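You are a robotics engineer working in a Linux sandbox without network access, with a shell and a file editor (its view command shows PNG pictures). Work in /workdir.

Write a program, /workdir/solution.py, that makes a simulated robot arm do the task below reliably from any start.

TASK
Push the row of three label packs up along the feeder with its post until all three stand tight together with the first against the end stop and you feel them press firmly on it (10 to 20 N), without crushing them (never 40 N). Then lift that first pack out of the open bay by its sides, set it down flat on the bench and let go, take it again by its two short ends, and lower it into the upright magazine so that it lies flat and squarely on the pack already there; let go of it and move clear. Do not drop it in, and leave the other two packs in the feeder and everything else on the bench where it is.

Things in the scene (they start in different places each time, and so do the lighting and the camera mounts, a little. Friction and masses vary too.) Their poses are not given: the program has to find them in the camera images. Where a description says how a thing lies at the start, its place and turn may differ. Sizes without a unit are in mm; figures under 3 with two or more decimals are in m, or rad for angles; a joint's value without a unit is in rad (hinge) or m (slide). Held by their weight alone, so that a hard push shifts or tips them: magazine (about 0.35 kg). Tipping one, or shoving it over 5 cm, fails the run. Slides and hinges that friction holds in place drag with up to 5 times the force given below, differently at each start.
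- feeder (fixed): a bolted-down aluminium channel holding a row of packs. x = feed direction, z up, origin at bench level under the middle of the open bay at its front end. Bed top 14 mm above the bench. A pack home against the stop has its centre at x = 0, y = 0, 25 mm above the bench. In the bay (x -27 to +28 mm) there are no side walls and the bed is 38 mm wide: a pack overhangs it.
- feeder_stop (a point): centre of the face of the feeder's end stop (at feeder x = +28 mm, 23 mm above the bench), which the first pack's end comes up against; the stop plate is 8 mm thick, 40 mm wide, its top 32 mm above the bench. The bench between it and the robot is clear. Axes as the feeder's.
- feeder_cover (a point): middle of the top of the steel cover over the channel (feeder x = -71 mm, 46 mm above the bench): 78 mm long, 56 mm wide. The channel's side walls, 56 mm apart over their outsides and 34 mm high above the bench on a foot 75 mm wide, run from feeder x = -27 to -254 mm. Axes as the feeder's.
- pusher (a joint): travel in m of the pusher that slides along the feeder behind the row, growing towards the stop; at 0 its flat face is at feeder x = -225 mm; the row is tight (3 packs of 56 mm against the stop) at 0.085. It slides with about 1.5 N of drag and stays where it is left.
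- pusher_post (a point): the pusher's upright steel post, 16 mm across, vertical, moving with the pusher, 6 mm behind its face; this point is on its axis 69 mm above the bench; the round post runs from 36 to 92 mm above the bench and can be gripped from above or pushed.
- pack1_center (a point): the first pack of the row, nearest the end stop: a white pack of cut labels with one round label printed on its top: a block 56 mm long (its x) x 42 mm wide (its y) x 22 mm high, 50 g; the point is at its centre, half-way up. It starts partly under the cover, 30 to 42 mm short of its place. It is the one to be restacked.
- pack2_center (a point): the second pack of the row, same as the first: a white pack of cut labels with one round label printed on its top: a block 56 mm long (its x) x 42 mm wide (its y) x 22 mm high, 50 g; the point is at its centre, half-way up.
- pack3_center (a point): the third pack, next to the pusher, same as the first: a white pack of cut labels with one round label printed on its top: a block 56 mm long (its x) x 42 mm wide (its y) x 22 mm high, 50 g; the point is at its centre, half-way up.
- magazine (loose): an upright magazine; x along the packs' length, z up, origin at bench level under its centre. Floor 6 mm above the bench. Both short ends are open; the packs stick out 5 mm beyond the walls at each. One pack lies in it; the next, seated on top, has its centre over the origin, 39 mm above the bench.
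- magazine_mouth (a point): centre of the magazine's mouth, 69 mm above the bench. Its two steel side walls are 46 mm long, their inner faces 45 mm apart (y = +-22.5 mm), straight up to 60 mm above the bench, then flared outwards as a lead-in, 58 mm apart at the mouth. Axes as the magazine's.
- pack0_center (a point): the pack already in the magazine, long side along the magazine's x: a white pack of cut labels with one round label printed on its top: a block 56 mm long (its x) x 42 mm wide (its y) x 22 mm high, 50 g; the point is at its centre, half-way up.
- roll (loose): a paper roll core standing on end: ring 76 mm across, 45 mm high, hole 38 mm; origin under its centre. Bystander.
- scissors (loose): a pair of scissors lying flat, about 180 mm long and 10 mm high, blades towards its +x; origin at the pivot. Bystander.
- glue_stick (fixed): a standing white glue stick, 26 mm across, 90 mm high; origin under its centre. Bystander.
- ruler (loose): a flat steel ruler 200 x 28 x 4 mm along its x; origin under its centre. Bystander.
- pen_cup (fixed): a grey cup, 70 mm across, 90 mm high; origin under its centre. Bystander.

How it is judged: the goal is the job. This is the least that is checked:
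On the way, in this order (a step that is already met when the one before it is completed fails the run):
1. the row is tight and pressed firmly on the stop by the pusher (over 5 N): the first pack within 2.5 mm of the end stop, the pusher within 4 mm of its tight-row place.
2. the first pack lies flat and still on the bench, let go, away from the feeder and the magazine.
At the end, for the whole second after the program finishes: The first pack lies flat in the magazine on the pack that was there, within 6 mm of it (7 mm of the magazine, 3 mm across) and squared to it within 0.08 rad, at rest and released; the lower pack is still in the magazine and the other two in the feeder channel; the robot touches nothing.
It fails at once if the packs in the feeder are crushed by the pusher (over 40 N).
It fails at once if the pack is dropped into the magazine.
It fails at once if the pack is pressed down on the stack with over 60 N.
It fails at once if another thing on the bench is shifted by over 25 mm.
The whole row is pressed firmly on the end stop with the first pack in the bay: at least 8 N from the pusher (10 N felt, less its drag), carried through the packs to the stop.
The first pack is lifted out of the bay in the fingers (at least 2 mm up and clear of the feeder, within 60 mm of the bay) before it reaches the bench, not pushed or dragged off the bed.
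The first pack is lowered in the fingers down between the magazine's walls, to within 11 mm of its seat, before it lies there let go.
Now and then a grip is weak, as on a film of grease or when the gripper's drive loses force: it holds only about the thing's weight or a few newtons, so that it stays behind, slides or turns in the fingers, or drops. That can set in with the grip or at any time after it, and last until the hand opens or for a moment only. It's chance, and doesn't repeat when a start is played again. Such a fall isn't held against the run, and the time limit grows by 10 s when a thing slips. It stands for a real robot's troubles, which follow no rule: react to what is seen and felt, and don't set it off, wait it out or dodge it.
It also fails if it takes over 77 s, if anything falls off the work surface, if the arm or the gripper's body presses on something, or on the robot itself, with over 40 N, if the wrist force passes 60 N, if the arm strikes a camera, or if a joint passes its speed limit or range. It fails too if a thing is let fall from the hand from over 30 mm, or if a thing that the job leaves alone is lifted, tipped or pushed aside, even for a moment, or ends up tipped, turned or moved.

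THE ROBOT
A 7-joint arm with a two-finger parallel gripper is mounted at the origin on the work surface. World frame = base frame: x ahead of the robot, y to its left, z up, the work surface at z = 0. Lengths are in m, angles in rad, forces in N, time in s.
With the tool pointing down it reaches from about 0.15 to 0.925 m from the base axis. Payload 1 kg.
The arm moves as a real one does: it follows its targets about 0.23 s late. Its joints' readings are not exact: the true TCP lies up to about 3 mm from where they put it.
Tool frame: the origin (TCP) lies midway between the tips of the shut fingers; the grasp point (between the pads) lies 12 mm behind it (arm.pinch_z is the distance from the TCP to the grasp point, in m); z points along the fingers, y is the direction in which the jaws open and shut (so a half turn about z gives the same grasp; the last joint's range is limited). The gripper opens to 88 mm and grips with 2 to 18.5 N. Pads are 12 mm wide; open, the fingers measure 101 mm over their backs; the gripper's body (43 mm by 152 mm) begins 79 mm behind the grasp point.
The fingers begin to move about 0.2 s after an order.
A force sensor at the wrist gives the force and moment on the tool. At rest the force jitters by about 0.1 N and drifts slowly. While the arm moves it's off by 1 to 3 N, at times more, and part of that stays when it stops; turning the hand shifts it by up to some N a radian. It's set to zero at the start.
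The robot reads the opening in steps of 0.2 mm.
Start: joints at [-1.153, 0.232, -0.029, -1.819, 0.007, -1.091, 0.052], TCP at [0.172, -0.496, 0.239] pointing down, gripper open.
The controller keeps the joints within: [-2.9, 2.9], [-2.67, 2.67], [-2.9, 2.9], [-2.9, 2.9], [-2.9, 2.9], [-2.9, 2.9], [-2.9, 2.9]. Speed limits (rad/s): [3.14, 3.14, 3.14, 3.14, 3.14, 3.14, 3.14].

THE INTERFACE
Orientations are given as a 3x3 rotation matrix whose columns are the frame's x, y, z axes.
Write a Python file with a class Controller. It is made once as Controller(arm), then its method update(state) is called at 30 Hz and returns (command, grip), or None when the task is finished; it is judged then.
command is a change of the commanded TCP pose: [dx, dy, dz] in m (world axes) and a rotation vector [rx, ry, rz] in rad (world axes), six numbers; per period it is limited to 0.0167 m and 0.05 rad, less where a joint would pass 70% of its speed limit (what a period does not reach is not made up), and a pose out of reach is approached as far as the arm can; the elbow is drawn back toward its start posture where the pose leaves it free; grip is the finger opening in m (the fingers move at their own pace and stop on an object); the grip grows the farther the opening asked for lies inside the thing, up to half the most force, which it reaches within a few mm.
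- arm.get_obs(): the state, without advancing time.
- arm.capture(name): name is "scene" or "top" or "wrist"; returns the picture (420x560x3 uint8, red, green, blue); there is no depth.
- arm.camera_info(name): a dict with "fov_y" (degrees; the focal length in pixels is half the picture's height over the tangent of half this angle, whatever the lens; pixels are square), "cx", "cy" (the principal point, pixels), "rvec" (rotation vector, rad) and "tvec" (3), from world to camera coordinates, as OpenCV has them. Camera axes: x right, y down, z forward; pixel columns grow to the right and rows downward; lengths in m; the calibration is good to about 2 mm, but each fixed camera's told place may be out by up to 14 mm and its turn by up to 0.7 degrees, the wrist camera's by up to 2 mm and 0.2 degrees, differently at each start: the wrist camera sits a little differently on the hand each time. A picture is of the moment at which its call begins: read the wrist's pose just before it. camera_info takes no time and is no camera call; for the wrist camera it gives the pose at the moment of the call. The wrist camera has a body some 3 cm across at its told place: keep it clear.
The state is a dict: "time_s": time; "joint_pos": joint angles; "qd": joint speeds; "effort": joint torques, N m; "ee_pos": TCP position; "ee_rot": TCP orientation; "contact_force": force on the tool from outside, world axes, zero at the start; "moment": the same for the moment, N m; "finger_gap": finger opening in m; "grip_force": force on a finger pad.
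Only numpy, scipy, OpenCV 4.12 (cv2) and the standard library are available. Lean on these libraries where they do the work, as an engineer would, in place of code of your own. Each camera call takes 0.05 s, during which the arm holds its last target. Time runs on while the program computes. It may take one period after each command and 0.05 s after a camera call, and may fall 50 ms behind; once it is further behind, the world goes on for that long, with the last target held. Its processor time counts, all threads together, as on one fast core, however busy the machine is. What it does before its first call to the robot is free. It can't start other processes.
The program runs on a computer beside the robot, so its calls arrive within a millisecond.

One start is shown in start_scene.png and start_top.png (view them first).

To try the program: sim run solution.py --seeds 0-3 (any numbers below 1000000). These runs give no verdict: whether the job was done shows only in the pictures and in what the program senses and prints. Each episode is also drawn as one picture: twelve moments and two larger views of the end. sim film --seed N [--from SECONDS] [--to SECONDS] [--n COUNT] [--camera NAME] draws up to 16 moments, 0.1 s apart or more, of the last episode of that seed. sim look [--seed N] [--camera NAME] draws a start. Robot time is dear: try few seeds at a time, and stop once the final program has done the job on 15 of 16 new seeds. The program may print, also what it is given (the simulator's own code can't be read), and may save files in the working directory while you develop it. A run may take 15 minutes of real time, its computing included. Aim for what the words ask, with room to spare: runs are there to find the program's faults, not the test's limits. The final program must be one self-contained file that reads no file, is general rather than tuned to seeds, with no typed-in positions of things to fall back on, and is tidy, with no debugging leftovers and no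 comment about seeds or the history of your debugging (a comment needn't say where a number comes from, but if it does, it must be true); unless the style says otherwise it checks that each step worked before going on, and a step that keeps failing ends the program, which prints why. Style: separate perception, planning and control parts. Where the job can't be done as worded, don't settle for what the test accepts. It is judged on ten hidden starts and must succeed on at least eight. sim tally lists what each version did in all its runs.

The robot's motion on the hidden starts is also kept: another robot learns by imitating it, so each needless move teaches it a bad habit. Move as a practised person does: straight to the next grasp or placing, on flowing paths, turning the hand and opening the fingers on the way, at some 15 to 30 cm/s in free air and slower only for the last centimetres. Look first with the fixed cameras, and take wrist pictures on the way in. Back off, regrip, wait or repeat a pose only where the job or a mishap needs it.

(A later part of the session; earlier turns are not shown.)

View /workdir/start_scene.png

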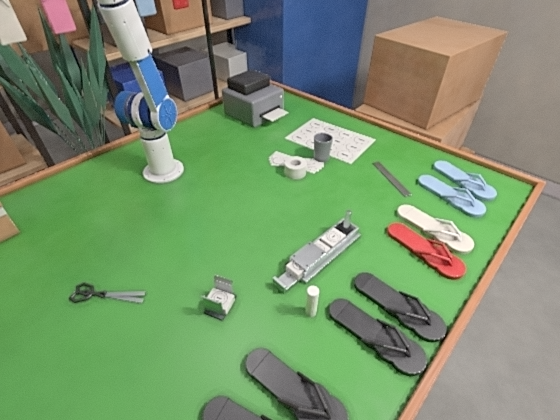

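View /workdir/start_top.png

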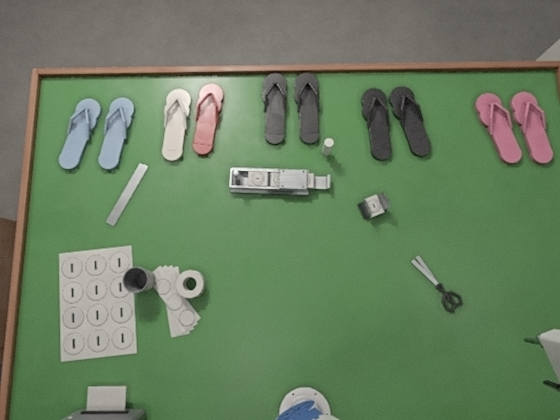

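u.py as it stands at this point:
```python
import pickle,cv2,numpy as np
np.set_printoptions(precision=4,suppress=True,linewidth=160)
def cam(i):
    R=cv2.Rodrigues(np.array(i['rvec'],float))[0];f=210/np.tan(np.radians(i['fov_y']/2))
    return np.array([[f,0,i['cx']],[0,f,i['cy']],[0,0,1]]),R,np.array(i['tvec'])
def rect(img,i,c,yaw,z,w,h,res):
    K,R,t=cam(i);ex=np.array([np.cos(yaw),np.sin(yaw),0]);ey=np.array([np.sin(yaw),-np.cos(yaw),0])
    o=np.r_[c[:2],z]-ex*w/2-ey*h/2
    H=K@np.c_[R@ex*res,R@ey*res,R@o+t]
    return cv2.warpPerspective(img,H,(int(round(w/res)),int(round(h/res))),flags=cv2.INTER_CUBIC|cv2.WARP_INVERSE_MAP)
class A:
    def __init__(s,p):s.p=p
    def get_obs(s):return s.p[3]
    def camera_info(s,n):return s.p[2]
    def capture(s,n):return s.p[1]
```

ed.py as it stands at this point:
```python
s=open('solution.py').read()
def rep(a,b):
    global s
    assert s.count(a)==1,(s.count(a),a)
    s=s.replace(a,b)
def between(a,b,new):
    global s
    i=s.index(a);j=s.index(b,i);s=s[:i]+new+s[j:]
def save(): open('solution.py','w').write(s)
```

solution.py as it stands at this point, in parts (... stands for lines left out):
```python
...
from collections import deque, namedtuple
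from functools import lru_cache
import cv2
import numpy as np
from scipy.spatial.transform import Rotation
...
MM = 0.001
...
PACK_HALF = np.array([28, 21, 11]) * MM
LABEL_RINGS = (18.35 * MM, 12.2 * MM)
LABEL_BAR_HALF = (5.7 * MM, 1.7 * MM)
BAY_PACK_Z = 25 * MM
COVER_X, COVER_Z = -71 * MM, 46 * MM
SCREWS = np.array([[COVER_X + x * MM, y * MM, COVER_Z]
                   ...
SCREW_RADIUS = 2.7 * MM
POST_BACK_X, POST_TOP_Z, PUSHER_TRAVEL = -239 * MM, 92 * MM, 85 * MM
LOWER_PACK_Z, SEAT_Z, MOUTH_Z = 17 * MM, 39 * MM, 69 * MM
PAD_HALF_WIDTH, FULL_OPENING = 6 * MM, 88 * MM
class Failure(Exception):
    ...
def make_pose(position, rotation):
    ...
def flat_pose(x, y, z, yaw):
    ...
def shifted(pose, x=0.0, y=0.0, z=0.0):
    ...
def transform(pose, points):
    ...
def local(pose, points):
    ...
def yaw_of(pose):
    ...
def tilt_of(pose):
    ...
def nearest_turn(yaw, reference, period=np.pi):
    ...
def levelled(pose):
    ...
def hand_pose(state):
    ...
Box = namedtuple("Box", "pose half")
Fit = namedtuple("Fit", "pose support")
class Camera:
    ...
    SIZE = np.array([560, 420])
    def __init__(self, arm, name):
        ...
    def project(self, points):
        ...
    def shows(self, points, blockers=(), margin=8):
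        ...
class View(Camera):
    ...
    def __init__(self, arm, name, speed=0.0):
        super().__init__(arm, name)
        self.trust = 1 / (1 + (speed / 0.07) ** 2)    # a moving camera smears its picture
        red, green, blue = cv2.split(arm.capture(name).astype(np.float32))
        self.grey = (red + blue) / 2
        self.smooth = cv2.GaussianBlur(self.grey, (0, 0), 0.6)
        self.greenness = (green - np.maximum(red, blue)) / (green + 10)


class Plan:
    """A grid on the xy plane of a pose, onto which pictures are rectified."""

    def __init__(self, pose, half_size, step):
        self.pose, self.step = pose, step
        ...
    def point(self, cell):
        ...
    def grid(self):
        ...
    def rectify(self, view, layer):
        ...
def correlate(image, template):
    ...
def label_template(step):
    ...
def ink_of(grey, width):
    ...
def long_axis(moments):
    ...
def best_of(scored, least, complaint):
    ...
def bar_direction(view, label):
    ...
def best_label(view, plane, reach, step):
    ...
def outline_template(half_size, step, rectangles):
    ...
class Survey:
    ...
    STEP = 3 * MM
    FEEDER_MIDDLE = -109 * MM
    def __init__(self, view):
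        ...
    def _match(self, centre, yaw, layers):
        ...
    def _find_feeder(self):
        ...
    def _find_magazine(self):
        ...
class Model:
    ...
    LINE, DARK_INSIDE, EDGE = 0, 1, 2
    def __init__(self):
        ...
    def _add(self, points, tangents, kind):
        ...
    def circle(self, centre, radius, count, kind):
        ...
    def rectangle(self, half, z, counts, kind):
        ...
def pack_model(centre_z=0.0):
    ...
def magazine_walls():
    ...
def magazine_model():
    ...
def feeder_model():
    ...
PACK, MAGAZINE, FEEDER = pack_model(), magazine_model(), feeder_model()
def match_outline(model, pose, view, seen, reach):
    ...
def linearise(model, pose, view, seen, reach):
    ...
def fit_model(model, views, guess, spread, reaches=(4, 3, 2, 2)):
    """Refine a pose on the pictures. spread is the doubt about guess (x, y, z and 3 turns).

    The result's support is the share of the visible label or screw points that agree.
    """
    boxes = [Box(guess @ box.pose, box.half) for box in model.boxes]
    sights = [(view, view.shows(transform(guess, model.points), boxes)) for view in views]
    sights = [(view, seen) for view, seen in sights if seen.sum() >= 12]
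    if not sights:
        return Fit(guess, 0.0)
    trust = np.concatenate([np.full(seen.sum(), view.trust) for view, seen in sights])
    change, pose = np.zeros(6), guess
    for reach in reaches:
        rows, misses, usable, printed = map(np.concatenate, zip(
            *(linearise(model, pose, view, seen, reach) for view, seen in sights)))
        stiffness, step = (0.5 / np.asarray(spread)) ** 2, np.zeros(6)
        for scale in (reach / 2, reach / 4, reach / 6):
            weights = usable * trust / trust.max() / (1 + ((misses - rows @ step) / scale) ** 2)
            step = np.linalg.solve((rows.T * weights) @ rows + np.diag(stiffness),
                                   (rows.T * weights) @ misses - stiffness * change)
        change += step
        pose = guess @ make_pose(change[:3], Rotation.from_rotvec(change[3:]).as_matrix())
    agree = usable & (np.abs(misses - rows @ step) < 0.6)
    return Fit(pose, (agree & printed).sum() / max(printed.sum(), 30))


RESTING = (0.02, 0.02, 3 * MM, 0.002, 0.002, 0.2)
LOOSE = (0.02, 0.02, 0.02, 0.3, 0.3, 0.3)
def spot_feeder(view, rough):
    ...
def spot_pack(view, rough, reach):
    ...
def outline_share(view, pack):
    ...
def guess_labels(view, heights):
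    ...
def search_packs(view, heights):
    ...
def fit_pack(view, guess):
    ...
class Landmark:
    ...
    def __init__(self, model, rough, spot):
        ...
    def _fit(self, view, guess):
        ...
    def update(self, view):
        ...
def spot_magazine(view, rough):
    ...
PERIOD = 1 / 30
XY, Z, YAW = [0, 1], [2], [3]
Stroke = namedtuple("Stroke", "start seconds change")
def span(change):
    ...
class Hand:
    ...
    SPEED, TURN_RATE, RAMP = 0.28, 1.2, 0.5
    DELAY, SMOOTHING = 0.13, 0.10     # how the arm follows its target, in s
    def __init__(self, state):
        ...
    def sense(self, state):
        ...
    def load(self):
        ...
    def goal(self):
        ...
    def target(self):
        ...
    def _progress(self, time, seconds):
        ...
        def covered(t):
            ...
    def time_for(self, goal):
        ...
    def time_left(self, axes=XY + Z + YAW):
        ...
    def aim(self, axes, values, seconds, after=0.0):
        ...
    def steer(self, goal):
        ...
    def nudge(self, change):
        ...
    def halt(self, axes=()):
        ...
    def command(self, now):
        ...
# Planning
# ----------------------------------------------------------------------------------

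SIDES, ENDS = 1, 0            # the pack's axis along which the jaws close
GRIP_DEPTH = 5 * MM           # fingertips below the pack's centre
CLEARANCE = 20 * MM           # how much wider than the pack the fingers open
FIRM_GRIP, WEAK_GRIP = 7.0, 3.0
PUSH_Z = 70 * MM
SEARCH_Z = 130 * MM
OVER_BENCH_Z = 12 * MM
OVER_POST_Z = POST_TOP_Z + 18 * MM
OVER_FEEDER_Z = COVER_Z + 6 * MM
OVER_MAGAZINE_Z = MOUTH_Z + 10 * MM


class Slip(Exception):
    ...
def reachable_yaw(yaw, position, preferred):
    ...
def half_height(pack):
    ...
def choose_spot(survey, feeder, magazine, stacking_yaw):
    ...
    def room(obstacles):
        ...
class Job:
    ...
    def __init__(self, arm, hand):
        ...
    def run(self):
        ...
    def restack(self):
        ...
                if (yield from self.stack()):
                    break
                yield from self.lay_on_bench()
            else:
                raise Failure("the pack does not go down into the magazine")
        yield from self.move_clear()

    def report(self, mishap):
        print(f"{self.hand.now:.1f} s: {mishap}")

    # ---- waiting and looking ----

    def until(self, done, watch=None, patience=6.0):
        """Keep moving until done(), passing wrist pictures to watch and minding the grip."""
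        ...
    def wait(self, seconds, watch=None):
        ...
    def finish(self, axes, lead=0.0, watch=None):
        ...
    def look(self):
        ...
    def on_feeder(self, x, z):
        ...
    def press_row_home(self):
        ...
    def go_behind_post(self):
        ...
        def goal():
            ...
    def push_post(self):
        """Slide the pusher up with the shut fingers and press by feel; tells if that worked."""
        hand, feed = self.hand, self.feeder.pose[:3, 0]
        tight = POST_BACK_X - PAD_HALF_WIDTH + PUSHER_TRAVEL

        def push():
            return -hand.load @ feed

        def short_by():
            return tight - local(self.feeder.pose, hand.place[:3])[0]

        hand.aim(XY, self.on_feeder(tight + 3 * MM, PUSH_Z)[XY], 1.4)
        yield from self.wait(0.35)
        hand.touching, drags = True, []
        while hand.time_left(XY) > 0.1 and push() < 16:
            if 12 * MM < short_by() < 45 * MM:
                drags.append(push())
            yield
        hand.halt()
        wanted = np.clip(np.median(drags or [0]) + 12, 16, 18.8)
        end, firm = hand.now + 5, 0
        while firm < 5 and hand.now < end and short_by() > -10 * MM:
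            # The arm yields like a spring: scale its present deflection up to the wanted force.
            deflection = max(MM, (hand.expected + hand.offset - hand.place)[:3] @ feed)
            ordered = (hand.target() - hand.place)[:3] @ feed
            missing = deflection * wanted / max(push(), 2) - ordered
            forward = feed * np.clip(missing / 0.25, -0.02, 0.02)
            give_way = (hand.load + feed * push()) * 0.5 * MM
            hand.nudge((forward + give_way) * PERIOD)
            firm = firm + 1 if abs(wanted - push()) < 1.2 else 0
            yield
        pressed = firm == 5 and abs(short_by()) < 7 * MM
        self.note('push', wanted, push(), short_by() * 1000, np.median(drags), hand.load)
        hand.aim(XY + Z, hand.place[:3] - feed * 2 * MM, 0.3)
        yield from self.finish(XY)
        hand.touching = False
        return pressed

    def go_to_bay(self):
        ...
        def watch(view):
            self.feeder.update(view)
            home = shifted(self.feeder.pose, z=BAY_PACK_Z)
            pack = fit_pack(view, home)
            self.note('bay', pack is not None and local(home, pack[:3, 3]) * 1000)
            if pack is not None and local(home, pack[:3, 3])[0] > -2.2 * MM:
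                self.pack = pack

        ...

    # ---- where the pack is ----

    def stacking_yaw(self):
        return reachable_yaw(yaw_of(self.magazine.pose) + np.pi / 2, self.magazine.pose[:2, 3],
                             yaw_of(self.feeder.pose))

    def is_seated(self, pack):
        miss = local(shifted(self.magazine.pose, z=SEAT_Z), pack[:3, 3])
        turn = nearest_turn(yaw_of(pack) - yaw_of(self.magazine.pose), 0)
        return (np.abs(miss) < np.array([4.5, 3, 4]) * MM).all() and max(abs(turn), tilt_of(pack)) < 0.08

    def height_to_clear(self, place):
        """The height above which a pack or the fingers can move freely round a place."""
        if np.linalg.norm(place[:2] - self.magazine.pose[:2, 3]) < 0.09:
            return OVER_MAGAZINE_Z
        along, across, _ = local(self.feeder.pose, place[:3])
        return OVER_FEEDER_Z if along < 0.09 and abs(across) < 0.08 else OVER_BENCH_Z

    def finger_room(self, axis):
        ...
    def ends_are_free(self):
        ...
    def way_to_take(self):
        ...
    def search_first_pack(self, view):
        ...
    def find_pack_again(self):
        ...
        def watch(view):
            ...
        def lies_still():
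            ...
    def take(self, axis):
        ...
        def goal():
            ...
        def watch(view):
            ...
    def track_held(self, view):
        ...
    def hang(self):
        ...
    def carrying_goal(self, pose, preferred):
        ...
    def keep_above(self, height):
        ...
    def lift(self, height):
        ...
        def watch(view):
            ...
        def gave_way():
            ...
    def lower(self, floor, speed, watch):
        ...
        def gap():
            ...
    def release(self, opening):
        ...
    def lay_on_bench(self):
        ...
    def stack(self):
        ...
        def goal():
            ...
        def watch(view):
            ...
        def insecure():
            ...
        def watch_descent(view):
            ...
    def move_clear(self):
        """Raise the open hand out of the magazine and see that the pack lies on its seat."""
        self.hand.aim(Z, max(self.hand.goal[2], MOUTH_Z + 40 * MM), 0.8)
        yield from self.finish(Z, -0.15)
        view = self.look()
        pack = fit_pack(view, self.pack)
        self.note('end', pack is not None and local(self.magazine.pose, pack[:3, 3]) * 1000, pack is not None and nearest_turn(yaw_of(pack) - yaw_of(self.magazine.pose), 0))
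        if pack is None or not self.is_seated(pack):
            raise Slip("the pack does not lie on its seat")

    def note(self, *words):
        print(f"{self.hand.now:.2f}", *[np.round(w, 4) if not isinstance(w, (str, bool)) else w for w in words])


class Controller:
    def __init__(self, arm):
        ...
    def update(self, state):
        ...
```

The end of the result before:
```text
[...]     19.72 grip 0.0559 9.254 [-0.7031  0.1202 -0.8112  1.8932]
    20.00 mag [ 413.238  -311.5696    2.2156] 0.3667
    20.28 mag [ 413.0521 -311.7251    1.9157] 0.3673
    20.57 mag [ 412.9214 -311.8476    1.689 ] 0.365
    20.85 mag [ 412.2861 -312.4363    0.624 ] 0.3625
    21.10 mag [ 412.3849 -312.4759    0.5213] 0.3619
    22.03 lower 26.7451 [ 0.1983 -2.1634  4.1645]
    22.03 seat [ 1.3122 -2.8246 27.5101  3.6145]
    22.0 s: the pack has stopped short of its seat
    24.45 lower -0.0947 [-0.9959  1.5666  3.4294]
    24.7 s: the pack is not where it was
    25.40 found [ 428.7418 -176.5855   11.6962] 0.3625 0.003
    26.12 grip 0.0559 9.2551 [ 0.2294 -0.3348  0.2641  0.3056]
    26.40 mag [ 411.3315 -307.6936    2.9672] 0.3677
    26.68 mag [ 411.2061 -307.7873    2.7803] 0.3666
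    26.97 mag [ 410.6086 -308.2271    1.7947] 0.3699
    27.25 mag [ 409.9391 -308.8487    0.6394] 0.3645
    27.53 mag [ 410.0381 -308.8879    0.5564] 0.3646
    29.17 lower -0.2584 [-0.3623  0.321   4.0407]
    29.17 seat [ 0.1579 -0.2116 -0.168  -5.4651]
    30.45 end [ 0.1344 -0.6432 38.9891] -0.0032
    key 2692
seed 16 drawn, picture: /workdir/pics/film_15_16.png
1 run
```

```bash
cd /workdir; cat > t8.py <<'E'
from u import *
from solution import *
for key in ['2692','2594','8681','8190','7105','8489']:
    L,P=pickle.load(open(f'data/run_{key}.pkl','rb'))
    S=Survey(View(A(P[0]),'top'));M=Landmark(MAGAZINE,S.magazine,spot_magazine);print(key)
    T=np.array([l[0]['time_s'] for l in L]);V=np.linalg.norm(np.gradient(np.array([l[0]['ee_pos'] for l in L]),T,axis=0),axis=1)
    for p in P[1:]:
        v=View(A(p),'wrist');t=p[3]['time_s']
        if t>22:break
        if p[3]['finger_gap']>.05 and p[3]['grip_force']>1:
            v.blockers.append(Box(v.hand@flat_pose(0,0,.0055,np.pi/2),PACK_HALF+.0015))
            if M.update(v):
                f=fit_model(MAGAZINE,[v],M.pose,RESTING);px=v.project(transform(M.pose,[0,0,.028]))
                print('  %.2f v %.2f'%(t,np.interp(t,T,V)),np.round(px),round(np.linalg.norm(px-(280,210))),np.round(f.pose[:3,3]*1e3,2),round(f.support,2))
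E
python3 t8.py
```

```text
2692
  17.35 v 0.18 [448.  32.] 244 [ 413.19 -311.62    2.37] 0.81
  17.47 v 0.18 [419.  59.] 205 [ 412.61 -312.05    1.32] 1.0
  17.75 v 0.06 [370. 113.] 132 [ 412.48 -312.32    1.03] 1.0
  18.03 v 0.12 [381.  93.] 155 [ 412.48 -312.26    1.18] 1.0
  18.32 v 0.12 [417.  52.] 209 [ 412.56 -312.02    1.5 ] 0.97
  19.72 v 0.00 [488.  14.] 286 [ 413.7  -311.21    2.96] 0.81
  20.00 v 0.01 [488.  14.] 285 [ 413.69 -311.24    2.93] 0.72
  20.28 v 0.18 [447.  37.] 240 [ 413.18 -311.68    2.47] 0.81
  20.57 v 0.20 [380. 105.] 145 [ 412.44 -312.36    1.07] 1.0
  20.85 v 0.19 [330. 175.] 61 [ 412.44 -312.55    0.76] 1.0
  21.10 v 0.08 [303. 215.] 23 [ 412.43 -312.49    0.45] 1.0
  21.38 v 0.01 [294. 226.] 21 [ 412.52 -312.66    0.85] 0.93
2594
  15.02 v 0.00 [86. 86.] 230 [ 686.69 -186.21   -1.71] 0.97
  15.30 v 0.02 [87. 86.] 230 [ 686.7  -186.19   -1.75] 0.97
  15.58 v 0.18 [119.  94.] 198 [ 686.8  -186.19   -1.81] 1.0
  18.22 v 0.00 [138. 140.] 158 [ 686.82 -186.17   -1.86] 1.0
  18.50 v 0.01 [139. 140.] 158 [ 686.8  -186.16   -1.82] 1.0
  18.78 v 0.19 [159. 139.] 141 [ 686.89 -186.17   -1.91] 1.0
  19.07 v 0.19 [218. 159.] 80 [ 687.08 -186.25   -1.87] 1.0
  19.35 v 0.15 [267. 204.] 15 [ 687.31 -186.15   -2.28] 1.0
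  19.50 v 0.08 [282. 222.] 12 [ 687.31 -186.34   -1.78] 1.0
8681
  17.78 v 0.19 [265.  71.] 140 [ 625.19 -131.46   -0.29] 1.0
  18.07 v 0.20 [283. 155.] 55 [ 625.34 -131.56   -0.45] 1.0
  18.35 v 0.10 [292. 217.] 14 [ 625.45 -131.58   -0.62] 1.0
8190
  19.77 v 0.23 [307.  32.] 180 [ 537.26 -287.27   -2.15] 1.0
  20.05 v 0.23 [299. 138.] 75 [ 537.29 -287.39   -2.26] 1.0
  20.33 v 0.12 [294. 210.] 14 [ 537.34 -287.53   -2.27] 1.0
7105
  16.67 v 0.25 [187.  71.] 168 [ 618.91 -256.07   -1.65] 1.0
  16.95 v 0.24 [245. 160.] 61 [ 619.32 -256.12   -1.79] 1.0
  17.23 v 0.10 [283. 217.] 8 [ 619.68 -256.12   -1.88] 1.0
8489
  17.70 v 0.17 [312.  15.] 197 [ 442.7  -129.      1.88] 0.98
  17.98 v 0.20 [304.  95.] 118 [ 442.6  -129.13    1.21] 1.0
  18.27 v 0.18 [299. 177.] 38 [ 442.6  -129.16    1.16] 1.0
  18.55 v 0.06 [295. 223.] 19 [ 442.64 -129.14    1.27] 1.0
```

```bash
cd /workdir; python3 - <<'E'
from ed import *
import ed,re
rep('''        self.trust = 1 / (1 + (speed / 0.07) ** 2)    # a moving camera smears its picture
''','''        self.speed = speed
''')
rep('''(green + 10)

''','''(green + 10)

    def trust(self, point):
        """How much the picture counts: motion smears it, and the lens bends it off centre."""
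        off_centre = np.linalg.norm(self.project(point) - self.SIZE / 2)
        return 1 / (1 + (self.speed / 0.07) ** 2) / (1 + (off_centre / 120) ** 4)

''')
rep('''    trust = np.concatenate([np.full(seen.sum(), view.trust) for view, seen in sights])
''','''    middle = transform(guess, model.points.mean(0))
    trust = np.concatenate([np.full(seen.sum(), view.trust(middle)) for view, seen in sights])
''')
rep('''        self.note('push', wanted, push(), short_by() * 1000, np.median(drags), hand.load)
''','''        self.report(f"pressed with {push():.1f} N, of which about {drag:.1f} N is drag")
''')
rep('''        wanted = np.clip(np.median(drags or [0]) + 12, 16, 18.8)
''','''        drag = np.median(drags or [0])
        wanted = np.clip(drag + 12, 16, 18.8)
''')
between('    def note(self','class Controller','\n')
ed.s='\n'.join(l for l in ed.s.split('\n') if 'self.note(' not in l)
rep('''        view = self.look()
        pack = fit_pack(view, self.pack)
        if pack is None or not self.is_seated(pack):
            raise Slip("the pack does not lie on its seat")
''','''        pack = fit_pack(self.look(), self.pack)
        if pack is None or not self.is_seated(pack):
            raise Slip("the pack does not lie on its seat")
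        miss, turn = self.off_seat(pack)
        self.report(f"done: the pack lies {np.round(miss / MM, 1)} mm and {turn:.3f} rad off its seat")
''')
between('    def is_seated','    def height_to_clear','''    def off_seat(self, pack):
        """A pack's shift and turn from where it would lie squarely on the lower pack."""
        seat = shifted(self.magazine.pose, z=SEAT_Z)
        return local(seat, pack[:3, 3]), nearest_turn(yaw_of(pack) - yaw_of(seat), 0)

    def is_seated(self, pack):
        miss, turn = self.off_seat(pack)
        return (np.abs(miss) < SEAT_TOLERANCE).all() and max(abs(turn), tilt_of(pack)) < 0.07

''')
rep("PUSH_Z = 70 * MM\n","SEAT_TOLERANCE = np.array([4, 3, 4]) * MM\nPUSH_Z = 70 * MM\n")
rep('''    def report(self, mishap):
        print(f"{self.hand.now:.1f} s: {mishap}")''','''    def report(self, news):
        print(f"{self.hand.now:.1f} s: {news}")''')
save()
E
cat solution.py; awk 'length>102{print FILENAME": "FNR": "length}' solution.py
```

```text
"""Press a row of label packs home in their feeder and restack the first in a magazine.

Perception turns pictures into poses, control turns strokes into arm commands, and
planning (class Job) strings the steps together and checks each of them.
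Lengths are in m, angles in rad, forces in N; a pose is a 4x4 matrix.
"""
from collections import deque, namedtuple
from functools import lru_cache

import cv2
import numpy as np
from scipy.spatial.transform import Rotation

cv2.setNumThreads(1)
cv2.ipp.setUseIPP(False)    # IPP is slow on small templates

MM = 0.001

# Sizes of the things, each in its own frame.
PACK_HALF = np.array([28, 21, 11]) * MM
LABEL_RINGS = (18.35 * MM, 12.2 * MM)
LABEL_BAR_HALF = (5.7 * MM, 1.7 * MM)
BAY_PACK_Z = 25 * MM
COVER_X, COVER_Z = -71 * MM, 46 * MM
SCREWS = np.array([[COVER_X + x * MM, y * MM, COVER_Z]
                   for x in (-28.9, 28.9) for y in (-21.95, 21.95)])
SCREW_RADIUS = 2.7 * MM
POST_BACK_X, POST_TOP_Z, PUSHER_TRAVEL = -239 * MM, 92 * MM, 85 * MM
LOWER_PACK_Z, SEAT_Z, MOUTH_Z = 17 * MM, 39 * MM, 69 * MM
PAD_HALF_WIDTH, FULL_OPENING = 6 * MM, 88 * MM


class Failure(Exception):
    """A step that cannot be completed; the message says why."""


# ----------------------------------------------------------------------------------
# Geometry
# ----------------------------------------------------------------------------------

def make_pose(position, rotation):
    pose = np.eye(4)
    pose[:3, :3], pose[:3, 3] = rotation, position
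    return pose


def flat_pose(x, y, z, yaw):
    c, s = np.cos(yaw), np.sin(yaw)
    return make_pose((x, y, z), [[c, -s, 0], [s, c, 0], [0, 0, 1]])


def shifted(pose, x=0.0, y=0.0, z=0.0):
    return pose @ flat_pose(x, y, z, 0.0)


def transform(pose, points):
    return np.asarray(points) @ pose[:3, :3].T + pose[:3, 3]


def local(pose, points):
    return (np.asarray(points) - pose[:3, 3]) @ pose[:3, :3]


def yaw_of(pose):
    return np.arctan2(pose[1, 0], pose[0, 0])


def tilt_of(pose):
    return np.arccos(min(1.0, abs(pose[2, 2])))


def nearest_turn(yaw, reference, period=np.pi):
    """The angle equal to yaw modulo period that lies closest to reference."""
    return reference + (yaw - reference + period / 2) % period - period / 2


def levelled(pose):
    return flat_pose(*pose[:3, 3], yaw_of(pose))


def hand_pose(state):
    """The tool frame turned over, so that its z points up when the fingers point down."""
    return make_pose(state["ee_pos"], np.asarray(state["ee_rot"]) * (1, -1, -1))


# ----------------------------------------------------------------------------------
# Perception
# ----------------------------------------------------------------------------------

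Box = namedtuple("Box", "pose half")
Fit = namedtuple("Fit", "pose support")


class Camera:
    """A camera's geometry at one moment, with the boxes known to block its sight."""

    SIZE = np.array([560, 420])

    def __init__(self, arm, name):
        state, info = arm.get_obs(), arm.camera_info(name)
        focal = self.SIZE[1] / 2 / np.tan(np.radians(info["fov_y"]) / 2)
        intrinsics = np.array([[focal, 0, info["cx"]], [0, focal, info["cy"]], [0, 0, 1]])
        rotation = cv2.Rodrigues(np.array(info["rvec"], float))[0]
        self.matrix = intrinsics @ np.c_[rotation, info["tvec"]]
        self.eye = -rotation.T @ np.asarray(info["tvec"])
        self.hand = hand_pose(state)
        finger_y = state["finger_gap"] / 2 + 5 * MM
        self.blockers = [Box(shifted(self.hand, y=y, z=40 * MM), np.array([7, 6, 41]) * MM)
                         for y in (-finger_y, finger_y)]
        self.blockers.append(Box(shifted(self.hand, z=115 * MM), np.array([18, 80, 45]) * MM))

    def project(self, points):
        h = np.asarray(points) @ self.matrix[:, :3].T + self.matrix[:, 3]
        return h[..., :2] / h[..., 2:]

    def shows(self, points, blockers=(), margin=8):
        """Which points are inside the picture and not behind a box."""
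        pixels = self.project(points)
        seen = ((pixels > margin) & (pixels < self.SIZE - margin)).all(1)
        for box in [*self.blockers, *blockers]:
            start = local(box.pose, self.eye)
            ray = local(box.pose, points) - start + 1e-12
            a, b = (-box.half - start) / ray, (box.half - start) / ray
            enter, leave = np.minimum(a, b).max(1), np.maximum(a, b).min(1)
            seen &= ~((enter < leave) & (enter < 1) & (leave > 0))
        return seen


class View(Camera):
    """A picture. Its grey leaves out the green channel, which darkens the bench."""

    def __init__(self, arm, name, speed=0.0):
        super().__init__(arm, name)
        self.speed = speed
        red, green, blue = cv2.split(arm.capture(name).astype(np.float32))
        self.grey = (red + blue) / 2
        self.smooth = cv2.GaussianBlur(self.grey, (0, 0), 0.6)
        self.greenness = (green - np.maximum(red, blue)) / (green + 10)

    def trust(self, point):
        """How much the picture counts: motion smears it, and the lens bends it off centre."""
        off_centre = np.linalg.norm(self.project(point) - self.SIZE / 2)
        return 1 / (1 + (self.speed / 0.07) ** 2) / (1 + (off_centre / 120) ** 4)


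class Plan:
    """A grid on the xy plane of a pose, onto which pictures are rectified."""

    def __init__(self, pose, half_size, step):
        self.pose, self.step = pose, step
        self.mid = np.round(np.broadcast_to(half_size, 2) / step).astype(int)

    def point(self, cell):
        return transform(self.pose, np.r_[(np.asarray(cell) - self.mid) * self.step, 0])

    def grid(self):
        """The x and the y of every cell, in the plan's own frame."""
        return np.meshgrid(*(np.arange(-n, n + 1) * self.step for n in self.mid))

    def rectify(self, view, layer):
        axes = np.c_[self.pose[:, :2] * self.step, np.r_[self.point((0, 0)), 1]]
        return cv2.warpPerspective(layer, view.matrix @ axes, tuple(2 * self.mid + 1),
                                   flags=cv2.INTER_LINEAR | cv2.WARP_INVERSE_MAP)


def correlate(image, template):
    """Normalised correlation, indexed by the place of the template's centre."""
    rows, columns = template.shape[0] // 2, template.shape[1] // 2
    score = cv2.matchTemplate(image, template, cv2.TM_CCOEFF_NORMED)
    return np.pad(score, ((rows, rows), (columns, columns)), constant_values=-1)


@lru_cache
def label_template(step):
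    """The printed rings and a round stand-in for the bar, dark on white."""
    fine = 5
    count = (2 * int(20 * MM / step) + 1)
    axis = (np.arange(count * fine) - (count * fine - 1) / 2) * step / fine
    radius = np.hypot(*np.meshgrid(axis, axis))
    ink = (np.abs(radius - LABEL_RINGS[0]) < 0.5 * MM) * 1.0
    ink += (np.abs(radius - LABEL_RINGS[1]) < 0.25 * MM) * 0.8
    ink += np.where(radius < LABEL_BAR_HALF[0],
                    np.minimum(1, LABEL_BAR_HALF[1] / (radius + 1e-9)) * 0.7, 0)
    ink = cv2.resize(ink.astype(np.float32), (count, count), interpolation=cv2.INTER_AREA)
    return cv2.GaussianBlur(ink, (0, 0), 1.0)


def ink_of(grey, width):
    """Relative darkness of marks that are thinner than width (in cells)."""
    paper = cv2.morphologyEx(grey, cv2.MORPH_CLOSE, np.ones((width, width), np.uint8))
    return (paper - grey) / (paper + 20)


def long_axis(moments):
    return 0.5 * np.arctan2(2 * moments["mu11"], moments["mu20"] - moments["mu02"])


def best_of(scored, least, complaint):
    score, item = max(scored, key=lambda pair: pair[0], default=(-np.inf, None))
    if score < least:
        raise Failure(complaint)
    return item


def bar_direction(view, label):
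    """Direction, in a label's plane, of the bar in its middle, which runs along the pack."""
    plan = Plan(label, 8 * MM, 0.5 * MM)
    grey = plan.rectify(view, view.grey)
    dark = np.maximum(0, (np.median(grey) * 2 + grey.min()) / 3 - grey)
    return long_axis(cv2.moments(dark.astype(np.float32)))


def best_label(view, plane, reach, step):
    """Score and centre of the best label within reach of a pose, on its xy plane."""
    plan = Plan(plane, np.asarray(reach) + 20 * MM, step)
    ink = ink_of(plan.rectify(view, view.grey), 2 * int(3 * MM / step) + 1)
    ink = cv2.GaussianBlur(np.minimum(ink, 0.3), (0, 0), 0.6)
    _, score, _, cell = cv2.minMaxLoc(correlate(ink, label_template(step)))
    return score, plan.point(cell)


def outline_template(half_size, step, rectangles):
    """1 inside the rectangles (x from, x to, half width) and 0 outside."""
    x, y = Plan(np.eye(4), half_size, step).grid()
    outside = np.min([np.max([start - x, x - end, np.abs(y) - half], 0)
                      for start, end, half in np.array(rectangles) * MM], 0)
    return np.clip(0.5 - outside / step, 0, 1).astype(np.float32)


class Survey:
    """Rough places of the feeder and the magazine, and the free bench, seen from the top."""

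    STEP = 3 * MM
    FEEDER_MIDDLE = -109 * MM

    def __init__(self, view):
        self.view = view
        self.things = np.clip(1 - view.greenness / 0.14, 0, 1)
        self.plan = Plan(flat_pose(0.45, 0.0, 0.02, 0.0), (0.42, 0.6), 4 * MM)
        self.chart = self.plan.rectify(view, self.things)
        self.feeder = self._find_feeder()
        self.magazine = self._find_magazine()

    def _match(self, centre, yaw, layers):
        """Best summed correlation of (layer, template) pairs near a place, and where."""
        half = np.array(layers[0][1].shape[::-1]) // 2 * self.STEP
        plan = Plan(flat_pose(*centre, yaw), half + 21 * MM, self.STEP)
        total = sum(correlate(plan.rectify(self.view, layer), template)
                    for layer, template in layers)
        _, score, _, cell = cv2.minMaxLoc(total)
        return score, flat_pose(*plan.point(cell)[:2], 0.0, yaw)

    def _find_feeder(self):
        """The long blob with the feeder's outline and a label where the last pack lies."""
        outline = outline_template((0.165, 0.054), self.STEP, [(-145, 82, 33), (82, 145, 21)])
        solid = cv2.morphologyEx((self.chart > 0.5).astype(np.uint8), cv2.MORPH_OPEN,
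                                 np.ones((5, 5), np.uint8))
        found = []
        for contour in cv2.findContours(solid, cv2.RETR_LIST, cv2.CHAIN_APPROX_SIMPLE)[0]:
            moments = cv2.moments(contour)
            if not 0.010 < moments["m00"] * self.plan.step ** 2 < 0.04:
                continue
            x, y, _ = self.plan.point(np.array([moments["m10"], moments["m01"]]) / moments["m00"])
            for yaw in long_axis(moments) + np.array([0, np.pi]):
                score, middle = self._match((x, y, 0.025), yaw, [(self.things, outline)])
                pose = shifted(middle, x=-self.FEEDER_MIDDLE)
                last_pack = shifted(pose, x=-170 * MM, z=BAY_PACK_Z + PACK_HALF[2])
                label = best_label(self.view, last_pack, (30 * MM, 12 * MM), 1.5 * MM)[0]
                found.append((score + label, pose))
        return best_of(found, 1.0, "the top camera does not show the feeder")

    def _find_magazine(self):
        """The small lone thing that looks most like a white pack between two walls."""
        radius = np.hypot(*Plan(np.eye(4), 56 * MM, self.plan.step).grid())
        inner, rim = radius < 26 * MM, (radius > 44 * MM) & (radius < 56 * MM)
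        lone = cv2.filter2D(self.chart, -1, inner / inner.sum() - rim / rim.sum())
        peaks = (lone > 0.45) & (lone == cv2.dilate(lone, np.ones((11, 11), np.uint8)))
        layers = [(self.things, outline_template(0.051, self.STEP, [(-29, 29, 22), (-24, 24, 36)])),
                  (self.things * self.view.grey, outline_template(0.051, self.STEP, [(-28, 28, 20)]))]
        top = LOWER_PACK_Z + PACK_HALF[2]
        places = []
        for cell in np.argwhere(peaks)[:, ::-1]:
            x, y, _ = self.plan.point(cell)
            along, across, _ = local(self.feeder, (x, y, 0))
            if not (-0.28 < along < 0.05 and abs(across) < 0.05):
                label = best_label(self.view, flat_pose(x, y, top, 0), 21 * MM, 1.5 * MM)[0]
                places.append((label + lone[cell[1], cell[0]], (x, y, top)))
        found = []
        for _, place in sorted(places, reverse=True)[:8]:
            score, pose = max((self._match(place, yaw, layers)
                               for yaw in np.radians(np.arange(-90, 90, 15))), key=lambda m: m[0])
            label = best_label(self.view, shifted(pose, z=top), 9 * MM, 1.5 * MM)[0]
            found.append((score + label, pose))
        return best_of(found, 1.3, "the top camera does not show the magazine")


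class Model:
    """Points on the printed lines and the edges of a thing, for fitting its pose.

    The sheets of a pack are not cut exactly to size, so an EDGE only tells a direction.
    """

    LINE, DARK_INSIDE, EDGE = 0, 1, 2

    def __init__(self):
        self.points, self.tangents = np.empty((0, 3)), np.empty((0, 3))
        self.kinds, self.parts = np.empty(0, int), np.empty(0, int)
        self.boxes = []

    def _add(self, points, tangents, kind):
        self.parts = np.r_[self.parts, np.full(len(points), len(self.points))]
        self.kinds = np.r_[self.kinds, np.full(len(points), kind)]
        self.points = np.vstack([self.points, points])
        self.tangents = np.vstack([self.tangents, np.broadcast_to(tangents, points.shape)])

    def circle(self, centre, radius, count, kind):
        angle = np.arange(count) * 2 * np.pi / count
        c, s = np.cos(angle), np.sin(angle)
        self._add(centre + radius * np.c_[c, s, 0 * c], np.c_[-s, c, 0 * c], kind)

    def rectangle(self, half, z, counts, kind):
        corners = np.c_[np.array([(1, -1), (1, 1), (-1, 1), (-1, -1)]) * half, np.full(4, z)]
        for start, side, count in zip(corners, np.roll(corners, -1, 0) - corners, counts * 2):
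            share = (np.arange(count)[:, None] + 1) / (count + 1)
            self._add(start + share * side, side / np.linalg.norm(side), kind)


def pack_model(centre_z=0.0):
    model, top = Model(), centre_z + PACK_HALF[2]
    model.circle((0, 0, top), LABEL_RINGS[0], 56, Model.LINE)
    model.circle((0, 0, top), LABEL_RINGS[1], 20, Model.LINE)
    model.rectangle(LABEL_BAR_HALF, top, (1, 5), Model.DARK_INSIDE)
    model.rectangle(PACK_HALF[:2] - 0.5 * MM, top, (18, 20), Model.EDGE)
    return model


def magazine_walls():
    """Boxes round the magazine's walls and their flares, in the magazine's frame."""
    return [Box(flat_pose(0, side * y * MM, z * MM, 0), np.array(half) * MM) for side in (-1, 1)
            for y, z, half in ((24.5, 33, (24, 2.2, 27)), (27.5, 65, (24, 5, 6)))]


def magazine_model():
    model = pack_model(LOWER_PACK_Z)
    model.boxes = magazine_walls()
    return model


def feeder_model():
    model = Model()
    for screw in SCREWS:
        model.circle(screw, SCREW_RADIUS, 12, Model.DARK_INSIDE)
    return model


PACK, MAGAZINE, FEEDER = pack_model(), magazine_model(), feeder_model()


def match_outline(model, pose, view, seen, reach):
    """For each seen model point: its image normal, and how far along it the feature lies."""
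< truncated lines 361-893 >
...t between the open fingers; tells if the first pack is at the stop."""
        hand = self.hand

        def watch(view):
            self.feeder.update(view)
            home = shifted(self.feeder.pose, z=BAY_PACK_Z)
            pack = fit_pack(view, home)
            if pack is not None and local(home, pack[:3, 3])[0] > -2.2 * MM:
                self.pack = pack

        hand.opening = 2 * PACK_HALF[SIDES] + CLEARANCE
        if not (yield from self.until(lambda: hand.gap > 8 * MM, patience=1.5)):
            raise Failure("the fingers do not open")
        goal = self.on_feeder(0, PUSH_Z)
        hand.aim(XY, goal[XY], hand.time_for(goal))
        bay = transform(shifted(self.feeder.pose, z=BAY_PACK_Z), PACK.points)
        yield from self.until(lambda: Camera(self.arm, "wrist").shows(bay, margin=15).all(),
                              patience=hand.time_left(XY))
        return (yield from self.until(lambda: self.pack is not None, watch, 1.5))

    # ---- where the pack is ----

    def stacking_yaw(self):
        return reachable_yaw(yaw_of(self.magazine.pose) + np.pi / 2, self.magazine.pose[:2, 3],
                             yaw_of(self.feeder.pose))

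    def off_seat(self, pack):
        """A pack's shift and turn from where it would lie squarely on the lower pack."""
        seat = shifted(self.magazine.pose, z=SEAT_Z)
        return local(seat, pack[:3, 3]), nearest_turn(yaw_of(pack) - yaw_of(seat), 0)

    def is_seated(self, pack):
        miss, turn = self.off_seat(pack)
        return (np.abs(miss) < SEAT_TOLERANCE).all() and max(abs(turn), tilt_of(pack)) < 0.07

    def height_to_clear(self, place):
        """The height above which a pack or the fingers can move freely round a place."""
        if np.linalg.norm(place[:2] - self.magazine.pose[:2, 3]) < 0.09:
            return OVER_MAGAZINE_Z
        along, across, _ = local(self.feeder.pose, place[:3])
        return OVER_FEEDER_Z if along < 0.09 and abs(across) < 0.08 else OVER_BENCH_Z

    def finger_room(self, axis):
        """How far the open fingers, astride the pack, stay from feeder and magazine."""
        reach = np.eye(3)[axis] * (PACK_HALF[axis] + 12 * MM)
        fingers = transform(self.pack, [-reach, reach])
        bodies = [Box(shifted(self.feeder.pose, x=-140.5 * MM), np.array([113.5, 37.5]) * MM),
                  Box(shifted(self.feeder.pose, x=4.5 * MM), np.array([31.5, 20]) * MM),
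                  Box(self.magazine.pose, np.array([24, 33]) * MM)]
        return min((np.abs(local(body.pose, fingers)[:, :2]) - body.half).max(1).min()
                   for body in bodies)

    def ends_are_free(self):
        return self.finger_room(ENDS) > 9 * MM and tilt_of(self.pack) < 0.08

    def way_to_take(self):
        """By the sides, unless the ends have more room or stand more upright."""
        return max((SIDES, ENDS), key=lambda axis: min(self.finger_room(axis), 9 * MM)
                   - 0.03 * max(0.1, abs(self.pack[2, axis])))

    def search_first_pack(self, view):
        """The first pack's pose in a picture, wherever and however it lies, or None."""
        others = [shifted(self.magazine.pose, z=LOWER_PACK_Z),
                  *(shifted(self.feeder.pose, x=-2 * n * PACK_HALF[0], z=BAY_PACK_Z) for n in (1, 2))]
        top = (0, 0, PACK_HALF[2])
        for pack in search_packs(view, np.arange(18, 112, 5) * MM):
            if all(np.linalg.norm(transform(pack, top) - transform(other, top)) > 12 * MM
                   for other in others):
                return pack
        return None

    def find_pack_again(self):
        """Stop, open the hand, and look about until the pack is seen lying still."""
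        hand = self.hand
        hand.halt(Z)
        hand.opening, hand.touching = self.width + CLEARANCE, False
        lost_at = flat_pose(*(self.pack if self.held is None else hand.pose)[:2, 3], 0, hand.goal[3])
        self.held, sightings = None, []

        def watch(view):
            pack = self.search_first_pack(view)
            if pack is not None:
                sightings.append(pack)

        def lies_still():
            return (len(sightings) > 1
                    and np.linalg.norm(sightings[-1][:3, 3] - sightings[-2][:3, 3]) < 2.5 * MM)

        yield from self.wait(0.3)
        if not (yield from self.until(lies_still, watch, 0.45)):
            hand.aim(Z, SEARCH_Z, 0.9)
            yield from self.until(lies_still, watch, 0.8)
            for x, y in ((-0.06, 0), (-0.15, 0), (-0.06, 0.1), (-0.06, -0.1), (0.06, 0)):
                if lies_still():
                    break
                goal = np.r_[transform(lost_at, (x, y, SEARCH_Z)), hand.goal[3]]
                seconds = hand.time_for(goal)
                hand.aim(XY, goal[XY], seconds)
                yield from self.until(lies_still, watch, seconds + 0.5)
        if not lies_still():
            raise Failure("the pack cannot be found lying with its label up")
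        hand.halt()
        self.pack = sightings[-1]
        if np.linalg.norm(self.pack[:3, 3] - np.r_[self.spot, PACK_HALF[2]]) < 15 * MM:
            self.laid_down = True

    # ---- taking and carrying it ----

    def take(self, axis):
        """Close the fingers on the pack, along the given axis of it."""
        hand, sightings = self.hand, []
        preferred = self.stacking_yaw() if axis == ENDS else hand.goal[3]

        def goal():
            x, y, z = self.pack[:3, 3]
            jaws = np.arctan2(self.pack[1, axis], self.pack[0, axis])
            return np.array([x, y, z - GRIP_DEPTH, reachable_yaw(jaws + np.pi / 2, (x, y), preferred)])

        def watch(view):
            pack = fit_pack(view, self.pack)
            if pack is not None:
                self.pack = pack
                sightings.append(pack)
                hand.steer(goal())

        self.width = 2 * PACK_HALF[axis]
        hand.opening = self.width + CLEARANCE
        if span(goal() - hand.goal) < 6 * MM:
            hand.steer(goal())
        else:
            clear = max(self.height_to_clear(hand.goal), self.height_to_clear(goal()))
            height = max(clear, self.pack[2, 3] + half_height(self.pack) + 8 * MM)
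            if hand.goal[2] < height:
                hand.aim(Z, height, 0.35 + (height - hand.goal[2]) / 0.2)
                yield from self.until(lambda: hand.target()[2] > height - 12 * MM)
            hand.aim(XY + YAW, goal()[XY + YAW], hand.time_for(goal()))
        lead = max(6 * MM, (hand.goal[2] - OVER_FEEDER_Z) / 2 + 6 * MM)
        yield from self.until(lambda: span(hand.goal - hand.target()) < lead, watch)
        hand.aim(Z, goal()[2], 0.45 + abs(hand.goal[2] - goal()[2]) / 0.15)
        yield from self.until(lambda: hand.load[2] > 6 or hand.place[2] - hand.goal[2] < 7 * MM,
                              watch, 3.0)
        if hand.load[2] > 6:
            raise Slip("a finger has come down on something")
        if not sightings:
            watch(self.look())
        if not sightings:
            raise Slip("the pack is not where it was")
        yield from self.until(lambda: span(goal() - hand.place) < 3 * MM, patience=1.0)
        hand.opening, hand.touching = self.width - 14 * MM, True
        firm = yield from self.until(lambda: hand.grip > FIRM_GRIP, patience=0.9)
        if not firm or abs(hand.gap - self.width) > 3 * MM:
            raise Slip("the fingers have no firm hold on the pack")
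        self.held = np.linalg.inv(hand.pose) @ self.pack
        self.held[1, 3] = 0.0
        self.gripped, self.gripped_at = self.held.copy(), hand.place[2]
        self.lowered = False

    def track_held(self, view):
        """Measure how the pack sits in the fingers."""
        pack = fit_pack(view, view.hand @ self.held)
        if pack is None:
            packs = search_packs(view, view.hand[2, 3] + np.arange(-4, 30, 4) * MM)
            pack = next((pack for pack in packs
                         if np.linalg.norm(local(view.hand, pack[:3, 3])) < 20 * MM), None)
        if pack is not None:
            self.held = np.linalg.inv(view.hand) @ pack
        view.blockers.append(Box(view.hand @ self.held, PACK_HALF + 1.5 * MM))

    def hang(self):
        """Height of the held pack's lowest corner relative to the fingertips."""
        return self.held[2, 3] - half_height(self.held)

    def carrying_goal(self, pose, preferred):
        """The hand's place and yaw that put the held pack at a level pose."""
        yaw = reachable_yaw(yaw_of(pose) - yaw_of(self.held), pose[:2, 3], preferred)
        return np.r_[pose[:3, 3] - transform(flat_pose(0, 0, 0, yaw), self.held[:3, 3]), yaw]

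    def keep_above(self, height):
        """Raise the hand, if need be, so that the held pack's underside gets to a height."""
        rise = height - self.hang() - self.hand.goal[2]
        if rise > 1.5 * MM:
            self.hand.aim(Z, height - self.hang(), 0.4 + rise / 0.2)

    def lift(self, height):
        """Start raising the pack to a height; returns when it may begin to move sideways."""
        hand = self.hand
        clear = self.height_to_clear(hand.goal)

        def watch(view):
            self.track_held(view)
            self.keep_above(max(height, clear))

        def gave_way():
            return hand.grip < WEAK_GRIP and hand.place[2] < self.gripped_at + 3 * MM

        self.keep_above(max(height, clear))
        hand.touching = False
        yield from self.until(lambda: gave_way() or hand.target()[2] + self.hang() > clear - 6 * MM,
                              watch)
        if gave_way():
            hand.halt(Z)
            yield from self.wait(0.2)
            raise Slip("the grip has given way")

    # ---- putting it down ----

    def lower(self, floor, speed, watch):
        """Lower the held pack until it bears on something, which is expected at floor."""
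        hand = self.hand

        def gap():
            return hand.target()[2] + self.hang() - floor

        z = floor - self.hang()
        hand.aim(Z, z + 2.5 * MM, 0.6 + (hand.goal[2] - z) / speed)
        yield from self.until(lambda: gap() < 8 * MM or hand.time_left(Z) < 0.2 or hand.load[2] > 4,
                              watch)
        hand.touching = True
        while hand.load[2] < 2.5 and gap() > -4 * MM:
            if hand.time_left(Z) < 0.25:
                hand.nudge((0, 0, -0.01 * PERIOD))
            yield from self.wait(PERIOD / 2)
        hand.halt(Z)

    def release(self, opening):
        hand = self.hand
        self.pack, self.held = hand.pose @ self.held, None
        hand.opening = opening
        if not (yield from self.until(lambda: hand.gap > self.width + 2 * MM, patience=1.5)):
            raise Failure("the fingers do not open")
        hand.touching = False

    def lay_on_bench(self):
        """Lift the pack clear and lay it on the free spot, turned as the magazine is."""
        hand, bench = self.hand, self.feeder.pose[2, 3]
        yield from self.lift(OVER_BENCH_Z)
        goal = self.carrying_goal(flat_pose(*self.spot, 0, yaw_of(self.magazine.pose)), hand.goal[3])
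        hand.aim(XY + YAW, goal[XY + YAW], hand.time_for(goal))
        yield from self.until(lambda: hand.time_left(XY) < 0.8
                              and self.height_to_clear(hand.target()) == OVER_BENCH_Z, self.track_held)
        yield from self.lower(bench, 0.15, self.track_held)
        yield from self.release(2 * PACK_HALF[ENDS] + CLEARANCE)
        self.pack = flat_pose(*self.pack[:2, 3], bench + PACK_HALF[2], yaw_of(self.pack))
        self.laid_down = True

    def stack(self):
        """Seat the pack in the magazine and let go; False if it has to be taken afresh."""
        hand, preferred = self.hand, self.stacking_yaw()

        def goal():
            return self.carrying_goal(shifted(self.magazine.pose, z=SEAT_Z), preferred)

        def watch(view):
            self.track_held(view)
            if self.magazine.update(view):
                self.magazine_measured = True
            self.keep_above(OVER_MAGAZINE_Z)
            hand.steer(goal())

        def insecure():
            slid = np.linalg.norm(self.held[:3, 3] - self.gripped[:3, 3]) > 4 * MM
            far = span(goal() - hand.place) > 50 * MM
            return tilt_of(self.held) > 0.07 or (far and (slid or hand.grip < WEAK_GRIP))

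        def watch_descent(view):
            self.track_held(view)
            hand.steer(goal())
            self.lowered = hand.place[2] - goal()[2] < 8 * MM

        yield from self.lift(OVER_MAGAZINE_Z)
        seconds = hand.time_for(goal()) + 0.2
        hand.aim(XY + YAW, goal()[XY + YAW], seconds)
        yield from self.until(insecure, watch, seconds - 0.15)
        if not (self.magazine_measured or insecure()):
            hand.aim(XY, transform(flat_pose(*goal()), (-0.06, 0, 0))[XY], 0.8)
            yield from self.finish(XY)
            if not (yield from self.until(lambda: self.magazine_measured, watch, 1.5)):
                raise Failure("the wrist camera does not find the magazine")
        yield from self.until(lambda: insecure() or span(goal() - hand.place) < 25 * MM, watch)
        yield from self.until(lambda: insecure() or span(goal() - hand.place) < 12 * MM)
        watch(self.look())
        if insecure():
            self.report("the pack is not held securely")
            hand.halt()
            return False
        yield from self.lower(self.magazine.pose[2, 3] + SEAT_Z - PACK_HALF[2], 0.07, watch_descent)
        self.track_held(self.look())
        self.lowered = self.is_seated(hand.pose @ self.held)
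        if self.lowered:
            yield from self.release(self.width + CLEARANCE)
        else:
            self.report("the pack has stopped short of its seat")
        return self.lowered

    def move_clear(self):
        """Raise the open hand out of the magazine and see that the pack lies on its seat."""
        self.hand.aim(Z, max(self.hand.goal[2], MOUTH_Z + 40 * MM), 0.8)
        yield from self.finish(Z, -0.15)
        pack = fit_pack(self.look(), self.pack)
        if pack is None or not self.is_seated(pack):
            raise Slip("the pack does not lie on its seat")
        miss, turn = self.off_seat(pack)
        self.report(f"done: the pack lies {np.round(miss / MM, 1)} mm and {turn:.3f} rad off its seat")


class Controller:
    def __init__(self, arm):
        self.arm, self.hand, self.steps = arm, None, None

    def update(self, state):
        if self.hand is None:
            self.hand = Hand(state)
            self.steps = Job(self.arm, self.hand).run()
        self.hand.sense(state)
        try:
            next(self.steps)
        except StopIteration:
            return None
        except Failure as failure:
            print(f"Giving up: {failure}")
            return None
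        return self.hand.command(self.arm.get_obs()["time_s"])
solution.py: 379: 107
solution.py: 725: 103
solution.py: 1009: 103
solution.py: 1132: 103
solution.py: 1195: 103
```

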